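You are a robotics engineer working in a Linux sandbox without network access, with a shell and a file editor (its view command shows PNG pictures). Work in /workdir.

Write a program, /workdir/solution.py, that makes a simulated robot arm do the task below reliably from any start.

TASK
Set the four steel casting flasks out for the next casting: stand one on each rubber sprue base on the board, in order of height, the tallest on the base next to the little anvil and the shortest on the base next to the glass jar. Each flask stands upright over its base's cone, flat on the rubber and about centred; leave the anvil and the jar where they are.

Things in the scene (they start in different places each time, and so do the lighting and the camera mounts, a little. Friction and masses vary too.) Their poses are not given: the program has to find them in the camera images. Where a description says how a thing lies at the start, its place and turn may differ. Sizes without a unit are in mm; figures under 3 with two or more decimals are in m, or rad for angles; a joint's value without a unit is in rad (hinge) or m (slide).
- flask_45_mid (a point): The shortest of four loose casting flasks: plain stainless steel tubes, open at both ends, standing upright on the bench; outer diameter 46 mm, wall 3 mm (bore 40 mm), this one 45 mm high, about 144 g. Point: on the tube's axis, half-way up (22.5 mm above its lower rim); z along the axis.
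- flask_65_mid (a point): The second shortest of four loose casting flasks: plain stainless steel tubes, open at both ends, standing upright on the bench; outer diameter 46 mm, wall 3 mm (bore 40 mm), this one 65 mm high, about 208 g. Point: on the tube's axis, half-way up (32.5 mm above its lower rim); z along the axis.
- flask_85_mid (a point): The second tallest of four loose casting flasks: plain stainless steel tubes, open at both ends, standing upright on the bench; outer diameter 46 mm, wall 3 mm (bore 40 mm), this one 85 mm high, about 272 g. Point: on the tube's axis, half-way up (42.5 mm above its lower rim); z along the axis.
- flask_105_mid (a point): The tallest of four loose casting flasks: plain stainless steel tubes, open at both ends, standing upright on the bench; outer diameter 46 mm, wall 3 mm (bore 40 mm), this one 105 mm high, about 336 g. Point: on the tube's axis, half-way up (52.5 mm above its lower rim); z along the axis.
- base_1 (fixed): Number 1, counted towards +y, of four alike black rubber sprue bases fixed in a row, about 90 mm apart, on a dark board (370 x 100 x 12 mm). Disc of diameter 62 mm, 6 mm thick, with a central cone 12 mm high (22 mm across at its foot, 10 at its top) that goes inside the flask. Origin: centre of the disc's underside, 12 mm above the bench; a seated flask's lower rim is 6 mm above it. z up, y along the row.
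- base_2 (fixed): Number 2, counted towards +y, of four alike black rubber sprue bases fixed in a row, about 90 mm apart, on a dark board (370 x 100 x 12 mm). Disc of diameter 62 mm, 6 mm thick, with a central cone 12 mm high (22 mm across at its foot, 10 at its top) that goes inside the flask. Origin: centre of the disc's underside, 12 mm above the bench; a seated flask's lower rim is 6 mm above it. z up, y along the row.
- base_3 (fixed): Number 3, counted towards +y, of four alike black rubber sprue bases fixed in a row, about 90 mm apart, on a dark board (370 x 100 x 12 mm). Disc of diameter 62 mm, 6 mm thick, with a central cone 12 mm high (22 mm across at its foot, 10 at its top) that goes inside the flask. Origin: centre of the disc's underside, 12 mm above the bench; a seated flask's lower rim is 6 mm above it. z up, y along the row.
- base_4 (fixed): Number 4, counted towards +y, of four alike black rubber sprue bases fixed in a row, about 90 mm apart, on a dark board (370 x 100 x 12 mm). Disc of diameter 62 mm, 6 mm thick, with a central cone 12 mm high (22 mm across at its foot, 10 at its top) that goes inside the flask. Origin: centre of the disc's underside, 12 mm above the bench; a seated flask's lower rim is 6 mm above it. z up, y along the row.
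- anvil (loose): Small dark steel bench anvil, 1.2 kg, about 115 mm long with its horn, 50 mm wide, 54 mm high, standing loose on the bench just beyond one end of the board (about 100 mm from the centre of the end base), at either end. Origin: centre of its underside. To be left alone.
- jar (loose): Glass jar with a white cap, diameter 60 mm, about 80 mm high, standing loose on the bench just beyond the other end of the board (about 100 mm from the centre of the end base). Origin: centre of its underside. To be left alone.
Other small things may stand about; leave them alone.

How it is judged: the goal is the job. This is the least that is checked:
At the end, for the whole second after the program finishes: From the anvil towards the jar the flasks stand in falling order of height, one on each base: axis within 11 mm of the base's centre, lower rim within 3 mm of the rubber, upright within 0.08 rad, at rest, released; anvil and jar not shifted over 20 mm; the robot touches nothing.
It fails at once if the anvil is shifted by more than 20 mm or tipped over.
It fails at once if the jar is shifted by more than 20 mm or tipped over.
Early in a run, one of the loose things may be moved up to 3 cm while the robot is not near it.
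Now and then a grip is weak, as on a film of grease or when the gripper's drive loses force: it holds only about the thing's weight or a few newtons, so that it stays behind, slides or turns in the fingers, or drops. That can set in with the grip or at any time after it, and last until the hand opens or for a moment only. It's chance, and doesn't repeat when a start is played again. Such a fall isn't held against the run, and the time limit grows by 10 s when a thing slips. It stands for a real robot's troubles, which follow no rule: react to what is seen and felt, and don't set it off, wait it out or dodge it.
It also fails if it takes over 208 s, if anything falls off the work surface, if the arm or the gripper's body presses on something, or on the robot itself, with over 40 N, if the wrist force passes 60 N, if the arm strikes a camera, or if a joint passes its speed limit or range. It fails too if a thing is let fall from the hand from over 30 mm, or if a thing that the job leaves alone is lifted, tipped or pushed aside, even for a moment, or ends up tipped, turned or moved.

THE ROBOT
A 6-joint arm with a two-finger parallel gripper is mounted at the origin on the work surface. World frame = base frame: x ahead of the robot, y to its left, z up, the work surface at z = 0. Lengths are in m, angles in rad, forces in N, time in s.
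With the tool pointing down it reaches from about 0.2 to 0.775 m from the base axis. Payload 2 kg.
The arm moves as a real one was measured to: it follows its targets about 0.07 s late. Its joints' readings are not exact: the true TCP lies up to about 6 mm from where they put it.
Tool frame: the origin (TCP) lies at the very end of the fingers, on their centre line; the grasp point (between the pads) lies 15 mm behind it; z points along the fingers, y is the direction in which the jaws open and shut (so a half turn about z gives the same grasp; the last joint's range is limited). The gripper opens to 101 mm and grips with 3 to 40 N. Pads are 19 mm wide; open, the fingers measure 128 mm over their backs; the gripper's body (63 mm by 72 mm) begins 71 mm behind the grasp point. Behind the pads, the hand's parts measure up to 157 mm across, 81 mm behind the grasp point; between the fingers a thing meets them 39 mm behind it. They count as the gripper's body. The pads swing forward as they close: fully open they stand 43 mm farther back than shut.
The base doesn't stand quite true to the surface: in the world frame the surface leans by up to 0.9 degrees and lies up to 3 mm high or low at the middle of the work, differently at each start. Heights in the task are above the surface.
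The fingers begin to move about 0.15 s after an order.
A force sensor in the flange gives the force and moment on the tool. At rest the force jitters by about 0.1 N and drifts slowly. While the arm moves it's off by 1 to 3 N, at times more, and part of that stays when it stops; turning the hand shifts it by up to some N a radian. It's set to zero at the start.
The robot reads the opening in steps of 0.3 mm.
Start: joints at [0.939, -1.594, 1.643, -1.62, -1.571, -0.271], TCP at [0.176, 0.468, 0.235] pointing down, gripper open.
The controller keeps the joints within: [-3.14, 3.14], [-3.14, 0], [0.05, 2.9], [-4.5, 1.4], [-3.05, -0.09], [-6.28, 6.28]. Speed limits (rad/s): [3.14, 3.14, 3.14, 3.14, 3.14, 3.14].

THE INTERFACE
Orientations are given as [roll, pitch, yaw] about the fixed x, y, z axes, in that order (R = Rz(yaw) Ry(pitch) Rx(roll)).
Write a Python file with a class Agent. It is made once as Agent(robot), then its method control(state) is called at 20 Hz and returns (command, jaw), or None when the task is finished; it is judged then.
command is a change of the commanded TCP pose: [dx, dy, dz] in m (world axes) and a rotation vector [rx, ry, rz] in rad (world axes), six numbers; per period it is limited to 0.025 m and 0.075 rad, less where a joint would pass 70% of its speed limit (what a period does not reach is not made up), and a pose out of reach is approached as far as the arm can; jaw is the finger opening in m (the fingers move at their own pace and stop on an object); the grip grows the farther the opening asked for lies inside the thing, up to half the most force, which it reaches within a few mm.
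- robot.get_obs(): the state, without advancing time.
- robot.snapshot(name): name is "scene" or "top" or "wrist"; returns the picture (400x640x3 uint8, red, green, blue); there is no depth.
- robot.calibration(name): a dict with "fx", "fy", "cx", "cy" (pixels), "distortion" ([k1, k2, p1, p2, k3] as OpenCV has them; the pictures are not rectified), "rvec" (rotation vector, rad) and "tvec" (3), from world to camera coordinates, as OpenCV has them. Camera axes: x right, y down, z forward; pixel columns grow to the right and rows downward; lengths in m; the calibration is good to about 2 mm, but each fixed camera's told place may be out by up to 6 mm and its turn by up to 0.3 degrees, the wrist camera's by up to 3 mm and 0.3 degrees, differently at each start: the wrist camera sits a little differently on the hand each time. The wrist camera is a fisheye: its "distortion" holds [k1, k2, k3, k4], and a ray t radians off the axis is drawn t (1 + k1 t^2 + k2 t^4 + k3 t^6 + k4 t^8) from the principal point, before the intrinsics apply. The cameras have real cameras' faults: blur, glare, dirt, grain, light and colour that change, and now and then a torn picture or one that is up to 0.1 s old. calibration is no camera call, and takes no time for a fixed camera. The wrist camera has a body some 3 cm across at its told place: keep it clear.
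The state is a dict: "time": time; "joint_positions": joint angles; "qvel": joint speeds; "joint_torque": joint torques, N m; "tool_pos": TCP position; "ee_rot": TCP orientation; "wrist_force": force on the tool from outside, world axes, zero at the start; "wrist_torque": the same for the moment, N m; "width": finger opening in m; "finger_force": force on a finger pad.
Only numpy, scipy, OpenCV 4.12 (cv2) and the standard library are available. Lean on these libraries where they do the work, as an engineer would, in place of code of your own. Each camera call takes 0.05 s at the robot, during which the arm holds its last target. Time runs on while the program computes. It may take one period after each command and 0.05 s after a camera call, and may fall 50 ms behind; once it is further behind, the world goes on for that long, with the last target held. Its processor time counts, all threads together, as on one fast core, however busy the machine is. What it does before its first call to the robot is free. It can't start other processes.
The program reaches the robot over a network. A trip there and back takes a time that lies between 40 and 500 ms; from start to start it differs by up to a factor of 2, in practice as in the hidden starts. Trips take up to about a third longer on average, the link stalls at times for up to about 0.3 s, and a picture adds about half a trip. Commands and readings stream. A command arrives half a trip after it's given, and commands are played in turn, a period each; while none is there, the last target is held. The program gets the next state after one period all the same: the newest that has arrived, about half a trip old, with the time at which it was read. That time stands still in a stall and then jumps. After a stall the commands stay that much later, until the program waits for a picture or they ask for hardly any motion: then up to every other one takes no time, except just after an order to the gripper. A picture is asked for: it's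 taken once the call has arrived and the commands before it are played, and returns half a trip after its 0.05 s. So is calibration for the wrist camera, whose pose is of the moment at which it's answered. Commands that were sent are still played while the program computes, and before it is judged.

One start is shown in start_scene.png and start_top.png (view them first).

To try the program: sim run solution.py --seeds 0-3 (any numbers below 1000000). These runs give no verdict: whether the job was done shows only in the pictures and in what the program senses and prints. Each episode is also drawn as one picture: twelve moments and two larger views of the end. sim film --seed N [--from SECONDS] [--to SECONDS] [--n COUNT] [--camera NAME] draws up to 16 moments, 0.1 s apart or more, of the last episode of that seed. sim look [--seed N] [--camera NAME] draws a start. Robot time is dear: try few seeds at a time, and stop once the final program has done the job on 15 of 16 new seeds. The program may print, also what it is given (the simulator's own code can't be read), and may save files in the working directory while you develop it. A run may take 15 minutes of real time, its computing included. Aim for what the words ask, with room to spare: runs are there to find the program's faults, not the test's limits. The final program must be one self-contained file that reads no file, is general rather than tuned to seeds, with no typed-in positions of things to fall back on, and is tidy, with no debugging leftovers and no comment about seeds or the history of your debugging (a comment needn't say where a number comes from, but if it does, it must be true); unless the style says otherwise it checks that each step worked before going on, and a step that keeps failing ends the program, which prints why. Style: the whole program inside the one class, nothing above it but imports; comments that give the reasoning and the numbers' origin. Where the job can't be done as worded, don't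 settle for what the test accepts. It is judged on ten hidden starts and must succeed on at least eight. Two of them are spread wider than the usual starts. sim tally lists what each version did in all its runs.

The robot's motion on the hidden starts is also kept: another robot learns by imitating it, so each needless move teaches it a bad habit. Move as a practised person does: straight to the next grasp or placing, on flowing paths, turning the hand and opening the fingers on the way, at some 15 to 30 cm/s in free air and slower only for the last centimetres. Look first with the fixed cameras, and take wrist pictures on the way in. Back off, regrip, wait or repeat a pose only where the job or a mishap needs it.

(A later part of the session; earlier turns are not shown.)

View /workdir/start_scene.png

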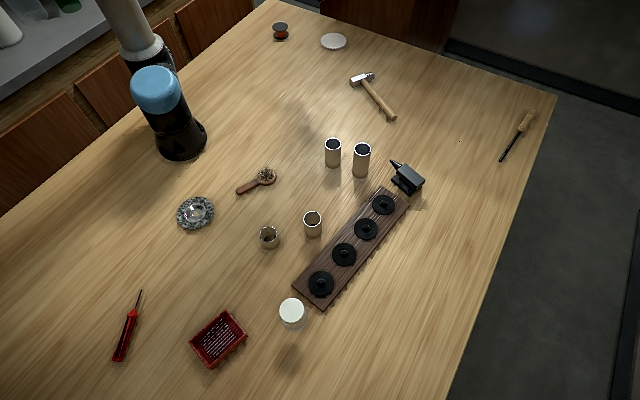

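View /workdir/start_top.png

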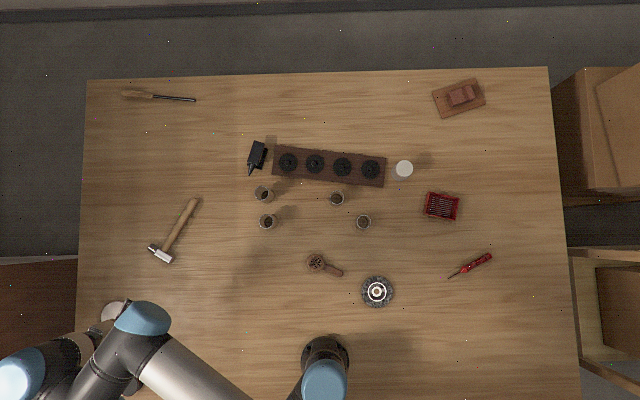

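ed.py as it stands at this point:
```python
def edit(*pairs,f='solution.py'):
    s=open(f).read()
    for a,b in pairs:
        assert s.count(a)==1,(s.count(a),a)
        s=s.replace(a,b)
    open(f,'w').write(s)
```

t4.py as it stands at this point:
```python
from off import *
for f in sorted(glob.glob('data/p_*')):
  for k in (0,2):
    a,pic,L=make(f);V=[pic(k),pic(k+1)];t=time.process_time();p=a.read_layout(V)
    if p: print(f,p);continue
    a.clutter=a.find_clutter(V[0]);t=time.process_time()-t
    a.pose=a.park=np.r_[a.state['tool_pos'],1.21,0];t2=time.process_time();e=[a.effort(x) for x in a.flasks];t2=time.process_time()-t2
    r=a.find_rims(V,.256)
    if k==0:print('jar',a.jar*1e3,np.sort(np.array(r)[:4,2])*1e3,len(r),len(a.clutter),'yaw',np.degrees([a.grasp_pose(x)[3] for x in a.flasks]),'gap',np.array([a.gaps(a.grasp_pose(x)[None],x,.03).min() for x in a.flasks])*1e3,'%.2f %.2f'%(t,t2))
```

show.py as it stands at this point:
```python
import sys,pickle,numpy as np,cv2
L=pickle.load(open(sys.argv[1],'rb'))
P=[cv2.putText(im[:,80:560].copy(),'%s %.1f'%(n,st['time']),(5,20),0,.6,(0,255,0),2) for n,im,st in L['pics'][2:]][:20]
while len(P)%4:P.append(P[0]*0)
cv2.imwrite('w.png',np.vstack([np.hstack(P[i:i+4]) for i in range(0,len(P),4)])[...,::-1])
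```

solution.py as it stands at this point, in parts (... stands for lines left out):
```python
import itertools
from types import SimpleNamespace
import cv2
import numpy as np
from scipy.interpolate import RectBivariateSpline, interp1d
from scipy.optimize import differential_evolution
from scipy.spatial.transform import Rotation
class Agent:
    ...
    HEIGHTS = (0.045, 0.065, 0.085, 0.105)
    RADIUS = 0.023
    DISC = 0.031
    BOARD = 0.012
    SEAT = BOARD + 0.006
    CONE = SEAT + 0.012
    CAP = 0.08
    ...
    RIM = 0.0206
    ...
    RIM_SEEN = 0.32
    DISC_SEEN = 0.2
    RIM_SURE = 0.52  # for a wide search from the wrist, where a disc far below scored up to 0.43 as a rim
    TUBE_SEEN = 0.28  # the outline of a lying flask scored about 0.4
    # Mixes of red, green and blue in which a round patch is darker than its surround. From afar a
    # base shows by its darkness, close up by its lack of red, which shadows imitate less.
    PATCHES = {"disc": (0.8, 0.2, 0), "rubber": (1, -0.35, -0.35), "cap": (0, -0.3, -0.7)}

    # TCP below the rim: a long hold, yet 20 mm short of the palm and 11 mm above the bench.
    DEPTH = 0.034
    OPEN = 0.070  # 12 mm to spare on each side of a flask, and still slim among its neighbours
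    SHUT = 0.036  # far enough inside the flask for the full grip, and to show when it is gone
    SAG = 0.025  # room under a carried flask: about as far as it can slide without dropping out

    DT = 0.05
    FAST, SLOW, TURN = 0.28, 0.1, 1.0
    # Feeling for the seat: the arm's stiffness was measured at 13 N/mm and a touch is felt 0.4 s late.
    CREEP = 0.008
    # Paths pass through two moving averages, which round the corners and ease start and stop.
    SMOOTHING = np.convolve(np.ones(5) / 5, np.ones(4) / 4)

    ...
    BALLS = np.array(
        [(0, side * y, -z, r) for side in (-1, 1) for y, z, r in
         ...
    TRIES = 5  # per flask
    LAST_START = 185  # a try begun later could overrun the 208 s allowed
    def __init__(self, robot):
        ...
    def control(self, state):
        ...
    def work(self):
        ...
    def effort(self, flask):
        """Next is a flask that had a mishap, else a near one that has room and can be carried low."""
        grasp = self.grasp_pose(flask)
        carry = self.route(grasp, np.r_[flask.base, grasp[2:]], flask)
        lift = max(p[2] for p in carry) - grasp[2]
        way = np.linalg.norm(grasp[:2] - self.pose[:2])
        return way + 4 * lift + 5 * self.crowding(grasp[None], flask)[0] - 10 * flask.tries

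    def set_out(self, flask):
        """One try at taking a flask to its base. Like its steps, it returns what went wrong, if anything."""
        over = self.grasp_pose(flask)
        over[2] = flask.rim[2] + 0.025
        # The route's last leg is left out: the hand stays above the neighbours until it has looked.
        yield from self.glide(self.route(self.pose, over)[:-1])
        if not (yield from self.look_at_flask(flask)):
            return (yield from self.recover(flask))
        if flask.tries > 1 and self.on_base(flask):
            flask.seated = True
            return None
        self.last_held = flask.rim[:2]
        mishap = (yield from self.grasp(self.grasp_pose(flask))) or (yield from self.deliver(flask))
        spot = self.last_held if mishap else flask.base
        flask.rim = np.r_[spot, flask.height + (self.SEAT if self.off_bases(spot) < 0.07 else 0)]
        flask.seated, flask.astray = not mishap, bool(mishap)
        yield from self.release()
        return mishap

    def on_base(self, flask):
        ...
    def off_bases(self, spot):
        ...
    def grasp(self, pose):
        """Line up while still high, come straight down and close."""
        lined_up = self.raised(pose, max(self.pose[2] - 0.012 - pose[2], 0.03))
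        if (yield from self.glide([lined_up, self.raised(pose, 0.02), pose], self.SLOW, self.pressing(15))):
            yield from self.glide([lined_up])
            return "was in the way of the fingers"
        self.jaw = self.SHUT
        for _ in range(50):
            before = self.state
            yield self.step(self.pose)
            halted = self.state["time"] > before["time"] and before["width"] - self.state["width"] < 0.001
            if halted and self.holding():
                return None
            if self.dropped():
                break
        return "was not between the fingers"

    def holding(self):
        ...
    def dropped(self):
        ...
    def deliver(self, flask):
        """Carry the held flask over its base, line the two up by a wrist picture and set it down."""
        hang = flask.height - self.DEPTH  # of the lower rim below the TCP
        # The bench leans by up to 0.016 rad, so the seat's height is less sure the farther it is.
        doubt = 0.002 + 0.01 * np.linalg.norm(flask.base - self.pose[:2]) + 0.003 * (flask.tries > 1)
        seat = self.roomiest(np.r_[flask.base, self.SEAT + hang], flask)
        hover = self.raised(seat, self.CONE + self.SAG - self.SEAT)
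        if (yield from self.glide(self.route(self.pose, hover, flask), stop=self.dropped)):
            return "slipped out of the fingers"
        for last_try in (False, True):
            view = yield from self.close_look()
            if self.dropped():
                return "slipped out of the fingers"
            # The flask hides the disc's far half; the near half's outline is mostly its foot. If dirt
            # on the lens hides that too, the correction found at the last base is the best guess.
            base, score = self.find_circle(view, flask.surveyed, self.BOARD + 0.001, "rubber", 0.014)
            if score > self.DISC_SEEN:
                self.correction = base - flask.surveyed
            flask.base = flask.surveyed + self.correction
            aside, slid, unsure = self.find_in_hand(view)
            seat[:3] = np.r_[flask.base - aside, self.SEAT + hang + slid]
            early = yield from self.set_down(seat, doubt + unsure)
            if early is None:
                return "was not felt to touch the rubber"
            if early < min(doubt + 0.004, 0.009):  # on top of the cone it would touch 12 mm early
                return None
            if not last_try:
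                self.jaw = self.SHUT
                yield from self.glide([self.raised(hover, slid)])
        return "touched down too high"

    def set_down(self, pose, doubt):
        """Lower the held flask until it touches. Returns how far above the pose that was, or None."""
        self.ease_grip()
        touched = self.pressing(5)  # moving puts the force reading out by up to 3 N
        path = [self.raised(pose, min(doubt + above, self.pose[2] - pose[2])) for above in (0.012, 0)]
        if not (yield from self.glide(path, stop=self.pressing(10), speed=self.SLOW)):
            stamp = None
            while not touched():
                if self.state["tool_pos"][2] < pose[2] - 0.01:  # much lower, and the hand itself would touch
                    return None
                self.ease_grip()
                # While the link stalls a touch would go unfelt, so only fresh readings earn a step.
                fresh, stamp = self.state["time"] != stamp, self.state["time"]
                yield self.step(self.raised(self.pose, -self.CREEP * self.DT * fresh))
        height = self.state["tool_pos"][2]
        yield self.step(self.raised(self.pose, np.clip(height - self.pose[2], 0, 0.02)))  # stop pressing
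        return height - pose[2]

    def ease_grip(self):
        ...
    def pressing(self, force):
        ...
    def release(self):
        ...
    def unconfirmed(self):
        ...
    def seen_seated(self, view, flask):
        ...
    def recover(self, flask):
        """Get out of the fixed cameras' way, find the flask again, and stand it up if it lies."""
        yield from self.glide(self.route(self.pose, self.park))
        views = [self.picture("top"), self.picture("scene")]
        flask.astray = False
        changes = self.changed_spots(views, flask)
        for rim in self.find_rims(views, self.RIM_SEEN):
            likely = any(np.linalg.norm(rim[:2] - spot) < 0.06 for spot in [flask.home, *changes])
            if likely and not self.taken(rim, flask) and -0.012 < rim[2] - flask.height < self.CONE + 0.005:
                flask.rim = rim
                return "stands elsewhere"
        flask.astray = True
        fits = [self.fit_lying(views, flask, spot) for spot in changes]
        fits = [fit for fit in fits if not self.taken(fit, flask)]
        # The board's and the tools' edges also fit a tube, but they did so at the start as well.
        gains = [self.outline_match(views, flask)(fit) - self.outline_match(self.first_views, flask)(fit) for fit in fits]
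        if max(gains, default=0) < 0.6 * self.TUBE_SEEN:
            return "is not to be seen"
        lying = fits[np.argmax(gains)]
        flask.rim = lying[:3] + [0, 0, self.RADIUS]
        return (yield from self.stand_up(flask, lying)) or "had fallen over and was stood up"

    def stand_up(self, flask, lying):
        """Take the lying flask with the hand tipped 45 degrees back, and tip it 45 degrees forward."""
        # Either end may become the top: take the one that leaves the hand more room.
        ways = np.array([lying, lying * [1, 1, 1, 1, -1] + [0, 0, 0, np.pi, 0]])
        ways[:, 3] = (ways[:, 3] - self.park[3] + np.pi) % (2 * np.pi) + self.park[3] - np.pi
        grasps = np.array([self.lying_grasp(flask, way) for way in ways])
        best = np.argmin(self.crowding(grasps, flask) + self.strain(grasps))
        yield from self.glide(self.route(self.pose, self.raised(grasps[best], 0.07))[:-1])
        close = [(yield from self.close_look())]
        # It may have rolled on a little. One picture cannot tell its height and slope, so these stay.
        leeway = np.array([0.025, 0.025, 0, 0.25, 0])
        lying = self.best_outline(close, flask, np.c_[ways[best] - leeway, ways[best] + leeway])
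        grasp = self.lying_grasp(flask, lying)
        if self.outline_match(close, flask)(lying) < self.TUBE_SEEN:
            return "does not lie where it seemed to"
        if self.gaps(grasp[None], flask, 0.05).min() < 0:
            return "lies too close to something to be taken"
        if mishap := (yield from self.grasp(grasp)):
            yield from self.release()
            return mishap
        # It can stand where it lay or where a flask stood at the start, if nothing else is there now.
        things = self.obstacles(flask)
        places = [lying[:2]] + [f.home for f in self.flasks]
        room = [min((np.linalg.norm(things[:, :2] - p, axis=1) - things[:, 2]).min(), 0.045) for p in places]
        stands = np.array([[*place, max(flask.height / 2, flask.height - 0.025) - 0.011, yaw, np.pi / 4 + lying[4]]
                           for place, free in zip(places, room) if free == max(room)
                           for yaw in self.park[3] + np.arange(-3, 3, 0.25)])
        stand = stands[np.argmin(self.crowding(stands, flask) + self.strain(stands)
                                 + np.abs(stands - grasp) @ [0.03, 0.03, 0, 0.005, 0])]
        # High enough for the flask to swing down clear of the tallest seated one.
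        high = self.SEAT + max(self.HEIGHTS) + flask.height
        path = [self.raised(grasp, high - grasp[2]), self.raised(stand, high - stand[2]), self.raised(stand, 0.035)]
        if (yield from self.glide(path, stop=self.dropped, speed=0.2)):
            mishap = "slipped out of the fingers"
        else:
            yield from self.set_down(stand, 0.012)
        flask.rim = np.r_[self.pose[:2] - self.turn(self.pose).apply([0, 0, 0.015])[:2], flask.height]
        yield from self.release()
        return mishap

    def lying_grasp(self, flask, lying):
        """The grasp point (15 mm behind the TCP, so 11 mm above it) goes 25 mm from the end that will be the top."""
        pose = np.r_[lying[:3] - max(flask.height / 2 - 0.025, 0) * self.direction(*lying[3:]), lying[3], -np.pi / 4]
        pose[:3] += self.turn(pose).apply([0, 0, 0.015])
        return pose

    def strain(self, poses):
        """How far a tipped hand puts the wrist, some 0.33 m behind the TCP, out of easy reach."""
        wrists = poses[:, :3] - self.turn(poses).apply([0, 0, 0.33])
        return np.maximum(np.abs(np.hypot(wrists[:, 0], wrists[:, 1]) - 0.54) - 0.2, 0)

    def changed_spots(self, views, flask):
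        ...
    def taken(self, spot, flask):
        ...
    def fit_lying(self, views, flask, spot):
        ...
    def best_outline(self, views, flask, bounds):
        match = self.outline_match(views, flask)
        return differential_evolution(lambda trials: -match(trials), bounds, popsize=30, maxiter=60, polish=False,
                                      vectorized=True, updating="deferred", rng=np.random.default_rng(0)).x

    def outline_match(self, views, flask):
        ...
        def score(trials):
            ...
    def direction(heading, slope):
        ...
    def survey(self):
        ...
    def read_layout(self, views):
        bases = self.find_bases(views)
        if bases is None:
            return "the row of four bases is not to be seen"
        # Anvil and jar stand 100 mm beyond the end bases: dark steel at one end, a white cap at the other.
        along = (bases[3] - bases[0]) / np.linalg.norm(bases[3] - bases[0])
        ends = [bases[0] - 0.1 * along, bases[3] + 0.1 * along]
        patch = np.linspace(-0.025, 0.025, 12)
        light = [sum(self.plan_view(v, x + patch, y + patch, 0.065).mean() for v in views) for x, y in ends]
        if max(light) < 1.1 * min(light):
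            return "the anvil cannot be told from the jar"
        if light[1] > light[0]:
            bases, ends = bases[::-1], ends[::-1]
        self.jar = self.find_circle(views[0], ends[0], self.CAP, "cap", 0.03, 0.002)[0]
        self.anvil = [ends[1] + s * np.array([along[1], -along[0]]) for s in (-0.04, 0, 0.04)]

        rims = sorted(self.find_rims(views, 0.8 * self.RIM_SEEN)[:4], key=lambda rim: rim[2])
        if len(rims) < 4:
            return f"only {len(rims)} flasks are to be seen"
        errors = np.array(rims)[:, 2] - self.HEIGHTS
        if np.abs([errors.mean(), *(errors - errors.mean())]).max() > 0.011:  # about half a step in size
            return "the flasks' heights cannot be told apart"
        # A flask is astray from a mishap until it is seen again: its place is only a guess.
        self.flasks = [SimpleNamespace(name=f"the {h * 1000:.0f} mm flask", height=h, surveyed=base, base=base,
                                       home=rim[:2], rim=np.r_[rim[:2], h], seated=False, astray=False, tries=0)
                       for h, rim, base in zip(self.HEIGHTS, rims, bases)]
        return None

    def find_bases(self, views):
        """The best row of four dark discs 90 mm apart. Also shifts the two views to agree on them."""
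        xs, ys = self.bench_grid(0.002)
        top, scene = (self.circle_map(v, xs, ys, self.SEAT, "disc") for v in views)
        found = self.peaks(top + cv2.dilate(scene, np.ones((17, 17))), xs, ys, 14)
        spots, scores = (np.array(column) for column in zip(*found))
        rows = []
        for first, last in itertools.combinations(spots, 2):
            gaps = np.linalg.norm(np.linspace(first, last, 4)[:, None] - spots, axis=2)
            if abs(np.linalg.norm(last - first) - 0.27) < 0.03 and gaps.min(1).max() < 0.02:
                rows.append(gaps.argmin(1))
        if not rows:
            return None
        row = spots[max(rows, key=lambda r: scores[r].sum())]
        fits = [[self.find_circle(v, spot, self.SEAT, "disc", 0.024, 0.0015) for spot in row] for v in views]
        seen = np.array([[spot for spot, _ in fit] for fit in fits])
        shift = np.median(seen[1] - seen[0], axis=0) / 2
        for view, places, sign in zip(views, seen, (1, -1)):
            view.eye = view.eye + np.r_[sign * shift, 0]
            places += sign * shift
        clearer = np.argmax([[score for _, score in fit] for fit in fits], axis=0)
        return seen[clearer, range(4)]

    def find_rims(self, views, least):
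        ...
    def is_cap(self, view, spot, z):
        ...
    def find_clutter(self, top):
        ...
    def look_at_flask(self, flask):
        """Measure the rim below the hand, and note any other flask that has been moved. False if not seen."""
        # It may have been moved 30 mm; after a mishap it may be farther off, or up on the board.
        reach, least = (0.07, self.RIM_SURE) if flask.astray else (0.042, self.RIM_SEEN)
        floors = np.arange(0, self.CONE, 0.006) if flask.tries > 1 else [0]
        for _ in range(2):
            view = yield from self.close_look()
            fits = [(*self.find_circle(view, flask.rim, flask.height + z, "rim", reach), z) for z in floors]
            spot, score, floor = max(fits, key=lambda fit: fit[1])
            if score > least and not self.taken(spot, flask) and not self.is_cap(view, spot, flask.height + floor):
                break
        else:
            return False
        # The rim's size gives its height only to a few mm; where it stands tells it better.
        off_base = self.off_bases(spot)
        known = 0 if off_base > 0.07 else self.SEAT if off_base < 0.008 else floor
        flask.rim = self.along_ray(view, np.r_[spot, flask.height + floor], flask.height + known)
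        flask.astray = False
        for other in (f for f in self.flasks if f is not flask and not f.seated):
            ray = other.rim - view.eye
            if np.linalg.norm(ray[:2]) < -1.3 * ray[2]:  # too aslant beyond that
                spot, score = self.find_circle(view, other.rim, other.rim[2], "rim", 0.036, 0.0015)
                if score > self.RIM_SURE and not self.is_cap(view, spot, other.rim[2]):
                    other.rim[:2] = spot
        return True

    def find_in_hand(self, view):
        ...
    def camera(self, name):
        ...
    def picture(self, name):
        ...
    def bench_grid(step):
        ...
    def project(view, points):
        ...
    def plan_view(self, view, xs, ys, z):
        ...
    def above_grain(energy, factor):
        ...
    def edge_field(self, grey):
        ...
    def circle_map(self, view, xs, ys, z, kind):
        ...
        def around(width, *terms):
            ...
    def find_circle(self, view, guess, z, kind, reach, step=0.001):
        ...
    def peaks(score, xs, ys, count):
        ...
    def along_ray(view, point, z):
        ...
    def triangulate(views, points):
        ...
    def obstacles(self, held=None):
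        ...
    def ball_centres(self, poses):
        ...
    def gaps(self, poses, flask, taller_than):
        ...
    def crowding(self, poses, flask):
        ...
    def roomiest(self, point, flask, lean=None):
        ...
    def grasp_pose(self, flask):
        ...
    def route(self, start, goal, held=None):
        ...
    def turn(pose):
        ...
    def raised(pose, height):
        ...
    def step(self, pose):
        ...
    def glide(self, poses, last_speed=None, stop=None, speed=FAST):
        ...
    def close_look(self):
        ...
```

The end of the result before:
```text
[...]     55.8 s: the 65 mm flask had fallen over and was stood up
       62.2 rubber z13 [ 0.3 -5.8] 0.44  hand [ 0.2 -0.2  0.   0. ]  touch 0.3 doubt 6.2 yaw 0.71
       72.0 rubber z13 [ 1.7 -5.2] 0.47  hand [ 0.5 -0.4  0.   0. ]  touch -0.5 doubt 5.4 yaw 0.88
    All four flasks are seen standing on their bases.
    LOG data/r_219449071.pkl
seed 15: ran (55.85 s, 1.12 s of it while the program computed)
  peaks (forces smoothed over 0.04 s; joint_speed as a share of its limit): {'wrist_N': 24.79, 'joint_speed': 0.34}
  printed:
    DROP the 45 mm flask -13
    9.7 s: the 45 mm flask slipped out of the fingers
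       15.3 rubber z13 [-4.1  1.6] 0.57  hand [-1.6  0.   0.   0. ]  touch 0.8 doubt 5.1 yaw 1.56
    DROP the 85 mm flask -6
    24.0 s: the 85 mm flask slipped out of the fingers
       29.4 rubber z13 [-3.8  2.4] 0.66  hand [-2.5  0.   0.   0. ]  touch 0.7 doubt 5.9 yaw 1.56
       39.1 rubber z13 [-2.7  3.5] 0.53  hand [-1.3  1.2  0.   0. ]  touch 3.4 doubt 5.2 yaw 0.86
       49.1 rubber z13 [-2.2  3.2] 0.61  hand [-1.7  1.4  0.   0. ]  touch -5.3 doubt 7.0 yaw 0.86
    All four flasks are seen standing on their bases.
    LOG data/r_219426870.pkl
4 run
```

```bash
cd /workdir; sim film --seed 13 --from 7 --to 21.2 --n 8 --camera wrist | tee o.txt; cp $(grep -o '/workdir/pics.*png' o.txt) f.png;  sim film --seed 12 --from 14.5 --to 17.05 --n 8 --camera wrist | tee o.txt; cp $(grep -o '/workdir/pics.*png' o.txt) f2.png
python3 - <<'E'
from ed import edit
edit(("            if out is None:","            if np.linalg.norm(st['wrist_force'])>35: print('   FORCE',round(st['time'],2),np.round(st['wrist_force']),np.round(st['tool_pos'],4),st['width'],round(st['finger_force'],1))\n            if out is None or (len(s._log['pics'])!=getattr(s,'_np',0) and _ALL):\n                s._np=len(s._log['pics'])"),
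("f='data/r_%d.pkl'%(_tm.time_ns()//10**6%10**9); _pk.dump(s._log,open(f,'wb')); print('LOG',f)","_pk.dump(s._log,open(s._f,'wb'))"),
("s._log=dict(","s._f='data/r_%d.pkl'%(_tm.time_ns()//10**3%10**12); print('LOG',s._f); s._log=dict("),("_Base = Agent","_Base = Agent\n_ALL=True"),f='harness.txt')
E
```

View /workdir/f.png

View /workdir/f2.png

```text
picture: /workdir/pics/part_2_13.png
picture: /workdir/pics/part_3_12.png
```

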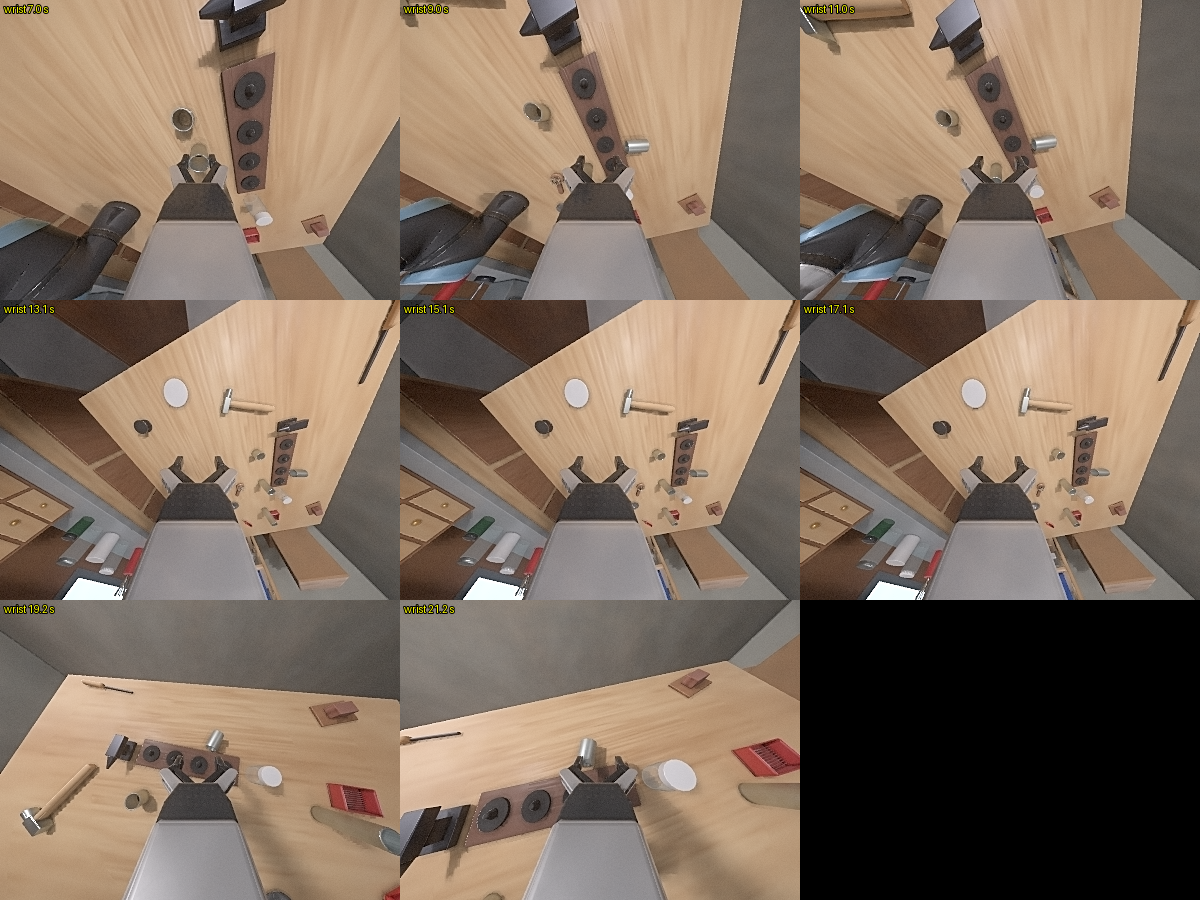

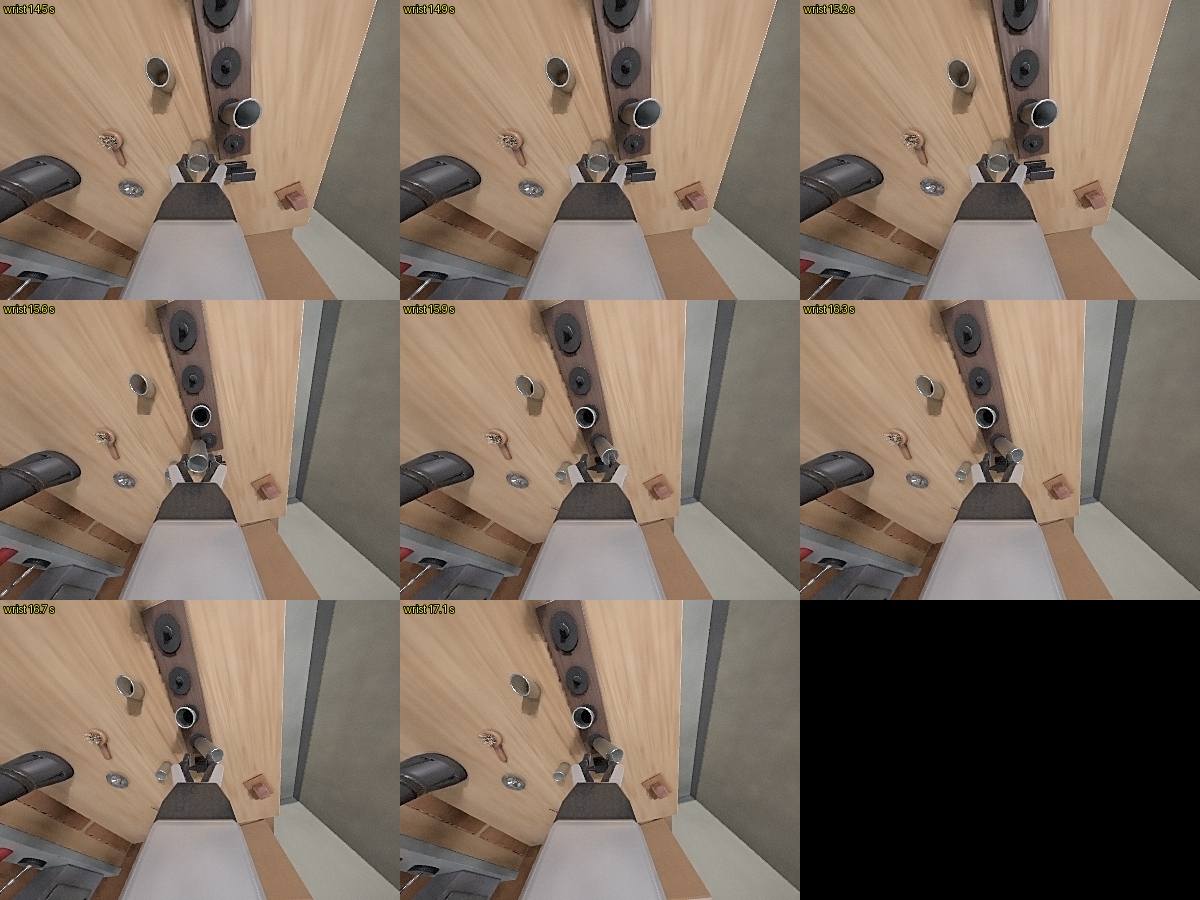

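```bash
cd /workdir; python3 - <<'E'
from ed import edit
s=open('solution.py').read()
def between(a,b): return s[s.index(a):s.index(b)]
edit(
('''yet 20 mm short of the palm and 11 mm above the bench.
    DEPTH = 0.034''','''yet 18 mm short of the palm and 9 mm above the bench.
    DEPTH = 0.036'''),
('''without dropping out
''','''without dropping out
    HOVER = 0.022  # above the seat: clear of the cone, yet a flask sliding here lands still between the pads
'''),
('''        seat = self.roomiest(np.r_[flask.base, self.SEAT + hang], flask)
        hover = self.raised(seat, self.CONE + self.SAG - self.SEAT)
        if (yield from self.glide(self.route(self.pose, hover, flask), stop=self.dropped)):''',
'''        seat = self.roomiest(np.r_[flask.surveyed + self.correction, self.SEAT + hang], flask)
        hover = self.raised(seat, self.HOVER)
        path = self.route(self.pose, self.raised(hover, 0.015), flask) + [hover]
        if (yield from self.glide(path, self.SLOW, self.dropped)):'''),
('''            if self.dropped():
                return "slipped out of the fingers"
            # The flask hides''','''            if not self.holding():
                return "slipped out of the fingers"
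            # The flask hides'''),
('min(doubt + 0.004, 0.009)','min(doubt + 0.004, 0.01)'),
('''        touched = self.pressing(5)  # moving puts the force reading out by up to 3 N
''','''        touched, bumped = self.pressing(5), self.pressing(10)  # moving puts the reading out by 3 N or more
'''),
('stop=self.pressing(10), speed','stop=lambda: bumped() or not self.holding(), speed'),
('''                if self.state["tool_pos"][2] < pose[2] - 0.01:  # much lower, and the hand itself would touch
''','''                if self.state["tool_pos"][2] < pose[2] - 0.01:  # much lower, and the fingers would touch
'''),
('        return height - pose[2]\n','        return height - pose[2] if self.holding() else None\n'),
('''        """Next is a flask that had a mishap, else a near one that has room and can be carried low."""
''','''        """Next is a near flask that has room and can be carried low. One that had a mishap goes first,
        unless it could not be got at: then the others are cleared out of its way."""
        if flask.tries:
            return 100 if flask.lost else 0
'''),
('[0] - 10 * flask.tries','[0]'),
('''        over = self.grasp_pose(flask)
''','''        if flask.lost:
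            return (yield from self.recover(flask))
        over = self.grasp_pose(flask)
'''),
('''        flask.astray = False
        changes''','''        flask.astray = flask.lost = False
        changes'''),
('''        flask.astray = True
        fits''','''        flask.astray = flask.lost = True
        fits'''),
('''        # A flask is astray from a mishap until it is seen again: its place is only a guess.
''','''        # After a mishap a flask is astray (its place is a guess), or even lost (not seen standing anywhere).
'''),
('''base=base,
                                       home=rim[:2], rim=np.r_[rim[:2], h], seated=False, astray=False, tries=0)''','''base=base,
                                       home=rim[:2], rim=np.r_[rim[:2], h], tries=0,
                                       seated=False, astray=False, lost=False)'''),
('TRIES = 5','TRIES = 6'),
(between("        # It may have rolled on a little.","        if mishap := (yield"),
'''        # It may have rolled on sideways, but not lengthways. One picture cannot tell its height and slope.
        leeway = np.array([0.025, 0.025, 0, 0.25, 0])
        lying = self.best_outline(close, flask, np.c_[ways[best] - leeway, ways[best] + leeway])
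        if self.outline_match(close, flask)(lying) < self.TUBE_SEEN:
            return "does not lie where it seemed to"
        axis = self.direction(lying[3], 0)
        lengthways = (lying - ways[best])[:3] @ axis
        lying[:3] -= (lengthways - np.clip(lengthways, -0.006, 0.006)) * axis
        grasp = self.lying_grasp(flask, lying)
        if self.gaps(grasp[None], flask, 0.05).min() < -0.002:  # the balls are a little larger than the hand
            return "lies too close to something to be taken"
'''),
('max(flask.height / 2, flask.height - 0.025) - 0.011','flask.height / 2 - 0.011'),
('''        # It can stand where it lay''','''        flask.lost = False
        # It can stand where it lay'''),
(between('''        """The grasp point (15 mm behind''','    def strain'),'''        """The grasp point (15 mm behind the TCP, so 11 mm above it) goes to the middle, where the flask
        does not pivot in the fingers; by the board it goes high enough for the fingertips to clear it."""
        pose = np.r_[lying[:4], -np.pi / 4]
        pose[:3] += self.turn(pose).apply([0, 0, 0.015])
        off_bases = min(self.off_bases(ball) for ball in self.ball_centres(pose[None])[0, self.BALLS[:, 2] > -0.03])
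        floor = self.SEAT if off_bases < self.DISC + 0.012 else self.BOARD if off_bases < 0.085 else 0
        pose[2] = max(pose[2], floor + 0.008)
        return pose

'''),
('''        match = self.outline_match(views, flask)
        return differential_evolution(lambda trials: -match(trials), bounds, popsize=30, maxiter=60, polish=False,
                                      vectorized=True, updating="deferred", rng=np.random.default_rng(0)).x''',
'''        """A slope shows only faintly in the pictures, so a level tube is preferred."""
        match = self.outline_match(views, flask)
        return differential_evolution(lambda trials: 0.15 * np.abs(trials[4]) - match(trials), bounds,
                                      popsize=30, maxiter=60, polish=False, vectorized=True,
                                      updating="deferred", rng=np.random.default_rng(0)).x'''),
('''        top, scene = (self.circle_map(v, xs, ys, self.SEAT, "disc")''','''        z = (self.BOARD + self.SEAT) / 2  # a disc's outline is its foot on one side and its top on the other
        top, scene = (self.circle_map(v, xs, ys, z, "disc")'''),
('spot, self.SEAT, "disc"','spot, z, "disc"'),
)
s=open('solution.py').read().replace('self.lying_grasp(flask, ','self.lying_grasp(').replace('def lying_grasp(self, flask, ','def lying_grasp(self, ');open('solution.py','w').write(s)
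E
python3 t4.py | cut -c1-56 | paste - -
cat solution.py harness.txt drop.txt > dev.py; sim run dev.py --seeds 12-13 | grep -v 'rim z\|drawn'; sim run dev.py --seeds 16-19 | grep -v 'rim z\|drawn'
```

```text
jar [676.7 277.8] [ 40.   69.4  84.1 106.2] 4 264 yaw [7	jar [611.3 365.9] [ 46.6  68.7  87.3 107.1] 4 328 yaw [2
jar [ 667.1 -296.7] [ 41.6  58.9  82.6 101.1] 5 405 yaw 	jar [672.8 260. ] [ 46.7  63.1  88.9 101.3] 4 364 yaw [6
jar [ 611.2 -229.7] [41.6 66.  87.2 99.6] 4 467 yaw [69.	jar [714.4 172.1] [ 48.6  71.6  88.  110.7] 5 356 yaw [6
jar [685.9 231. ] [ 42.6  64.6  84.4 106.3] 4 321 yaw [6	jar [678.1 234.7] [ 46.9  66.3  86.7 108. ] 5 292 yaw [6
jar [569.1 262.5] [ 48.7  67.1  87.2 110.1] 5 323 yaw [6	jar [594.  378.4] [ 44.7  67.2  80.1 106.7] 5 315 yaw [6
jar [677.9 193.4] [ 50.3  69.   82.3 109.2] 5 341 yaw [6	jar [653.  136.1] [ 43.6  64.6  80.3 105.1] 4 119 yaw [6
jar [697.  243.8] [ 41.9  64.   75.9 105.3] 4 402 yaw [6	jar [ 553.9 -122.6] [ 46.4  65.7  86.2 106.7] 4 240 yaw 
jar [601.  212.8] [ 46.7  64.8  86.4 109.4] 4 365 yaw [6	jar [ 679.4 -255.4] [ 44.4  66.4  86.1 104.4] 4 325 yaw 
jar [646.2 249.4] [ 47.1  64.1  82.7 107.4] 4 329 yaw [1	jar [697.8 257.8] [ 44.6  62.8  84.7 104. ] 4 342 yaw [7
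jar [603.7  78.8] [ 51.3  65.   90.1 108.9] 4 274 yaw [6	jar [643.6 328.2] [ 42.5  62.2  85.1 105.5] 4 300 yaw [6
jar [626.1 172.4] [ 50.4  68.5  89.7 108.1] 4 381 yaw [6	jar [593.5 291.4] [ 46.1  67.3  83.7 105.8] 6 299 yaw [6
jar [588.7 344.9] [ 51.4  61.8  82.7 105.5] 4 374 yaw [6	jar [ 618.7 -269.3] [ 45.1  64.5  81.7 106. ] 5 318 yaw 
jar [ 673.5 -286.6] [ 46.6  64.1  85.4 101.7] 4 361 yaw 	jar [ 584.1 -138.6] [ 44.4  64.4  83.8 104. ] 5 361 yaw 
jar [ 641.  -191.6] [ 45.8  69.6  88.2 112.3] 4 358 yaw 	jar [675.7 267.3] [ 42.   62.7  86.5 100.9] 4 302 yaw [5
seed 12: stopped at 21.69 s: the force at the wrist passed 60 N (21.69 s, 0.97 s of it while the program computed)
  peaks (forces smoothed over 0.04 s; joint_speed as a share of its limit): {'wrist_N': 60.44, 'joint_speed': 0.33}
  printed:
    LOG data/r_219574653302.pkl
    DROP the 85 mm flask -39
    9.2 s: the 85 mm flask slipped out of the fingers
       14.3 rubber z13 [-2.2 -0.1] 0.56  hand [-0.2  0.3  0.   0. ]  touch 6.1 doubt 5.1 yaw 0.51
    DROP the 105 mm flask -12
       FORCE 21.28 [-5. -4. 52.] [ 0.6466 -0.1302  0.1153] 0.037004 27.1
       FORCE 21.32 [-5. -4. 52.] [ 0.6466 -0.1302  0.1153] 0.037004 27.1
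       FORCE 21.38 [-5. -4. 52.] [ 0.6466 -0.1302  0.1153] 0.037004 27.1
       FORCE 21.43 [-5. -4. 52.] [ 0.6466 -0.1302  0.1153] 0.037004 27.1
       FORCE 21.48 [-5. -4. 52.] [ 0.6466 -0.1302  0.1153] 0.037004 27.1
seed 13: ran (51.32 s, 1.16 s of it while the program computed)
  peaks (forces smoothed over 0.04 s; joint_speed as a share of its limit): {'wrist_N': 24.76, 'joint_speed': 0.27}
  printed:
    LOG data/r_219574710502.pkl
    DROP the 65 mm flask -17
    9.0 s: the 65 mm flask slipped out of the fingers
       13.8 rubber z13 [-1.6 -3.4] 0.47  hand [ 1.5 -1.8  0.   0. ]  touch 0.3 doubt 5.1 yaw 0.69
    DROP the 85 mm flask -8
    20.8 s: the 85 mm flask slipped out of the fingers
       26.7 rubber z13 [-1.8 -3.3] 0.61  hand [ 1.4 -1.7  0.   0. ]  touch -0.6 doubt 6.4 yaw 0.69
       35.3 rubber z13 [-2.1 -2.8] 0.57  hand [ 1.3 -1.6  0.   0. ]  touch -2.2 doubt 4.9 yaw 0.69
       45.8 rubber z13 [-1.1 -4. ] 0.65  hand [ 1.4 -1.7  0.   0. ]  touch 1.1 doubt 7.9 yaw 0.69
    All four flasks are seen standing on their bases.
2 run
seed 16: stopped at 8.41 s: the force at the wrist passed 60 N (8.41 s, 0.77 s of it while the program computed)
  peaks (forces smoothed over 0.04 s; joint_speed as a share of its limit): {'wrist_N': 64.04, 'joint_speed': 0.25}
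  printed:
    LOG data/r_219639183866.pkl
    DROP the 65 mm flask -13
seed 17: stopped at 34.52 s: the force at the wrist passed 60 N (34.52 s, 0.79 s of it while the program computed)
  peaks (forces smoothed over 0.04 s; joint_speed as a share of its limit): {'wrist_N': 60.47, 'joint_speed': 0.34}
  printed:
    LOG data/r_219639308365.pkl
       10.4 rubber z13 [ 1.  -1.2] 0.64  hand [-0.6  0.2  0.   0. ]  touch -3.8 doubt 5.4 yaw 1.21
    DROP the 65 mm flask -6
    19.1 s: the 65 mm flask slipped out of the fingers
       25.3 rubber z13 [ 0.9 -3.1] 0.44  hand [ 0.  -0.2  0.   0. ]  touch 1.9 doubt 6.6 yaw 0.16
    DROP the 85 mm flask -29
seed 18: stopped at 9.58 s: the force at the wrist passed 60 N (9.58 s, 0.76 s of it while the program computed)
  peaks (forces smoothed over 0.04 s; joint_speed as a share of its limit): {'wrist_N': 62.48, 'joint_speed': 0.18}
  printed:
    LOG data/r_219639194982.pkl
    DROP the 85 mm flask -25
seed 19: stopped at 24.10 s: the force at the wrist passed 60 N (24.1 s, 3.54 s of it while the program computed)
  peaks (forces smoothed over 0.04 s; joint_speed as a share of its limit): {'wrist_N': 67.75, 'joint_speed': 0.62}
  printed:
    LOG data/r_219639217771.pkl
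    DROP the 85 mm flask -14
    10.1 s: the 85 mm flask slipped out of the fingers
       lying 2 [ 4.820e-01  6.200e-02  2.000e-02  2.626e+00 -1.280e-01  3.250e-01
     -1.000e-03]
       lying 2 [ 0.476  0.058  0.022  2.883  0.     0.193 -0.021]
       lying 1 [ 0.493  0.058  0.02   2.667 -0.128  0.457 -0.039]
4 run
```

```bash
cd /workdir; python3 -c "
import pickle;L=pickle.load(open('data/r_219639217771.pkl','rb'));print([(p[0],p[2]['time'],p[2]['tool_pos'].round(3)) for p in L['pics']])"; python3 show.py data/r_219639217771.pkl; sim film --seed 19 --from 22.7 --to 24.1 --n 8 --camera wrist | tee o.txt; cp $(grep -o '/workdir/pics.*png' o.txt) f.png
```

View /workdir/f.png

View /workdir/w.png

```text
[('top', 1.125, array([0.176, 0.468, 0.235])), ('scene', 1.975, array([0.177, 0.468, 0.235])), ('wrist', 5.825, array([0.449, 0.09 , 0.11 ])), ('wrist', 10.125, array([0.614, 0.055, 0.089])), ('wrist', 12.0333, array([0.487, 0.08 , 0.11 ])), ('wrist', 13.0833, array([0.487, 0.08 , 0.11 ])), ('top', 16.2583, array([0.176, 0.468, 0.235])), ('scene', 17.1333, array([0.177, 0.468, 0.235])), ('wrist', 22.9667, array([0.473, 0.067, 0.08 ]))]
picture: /workdir/pics/part_4_19.png
```

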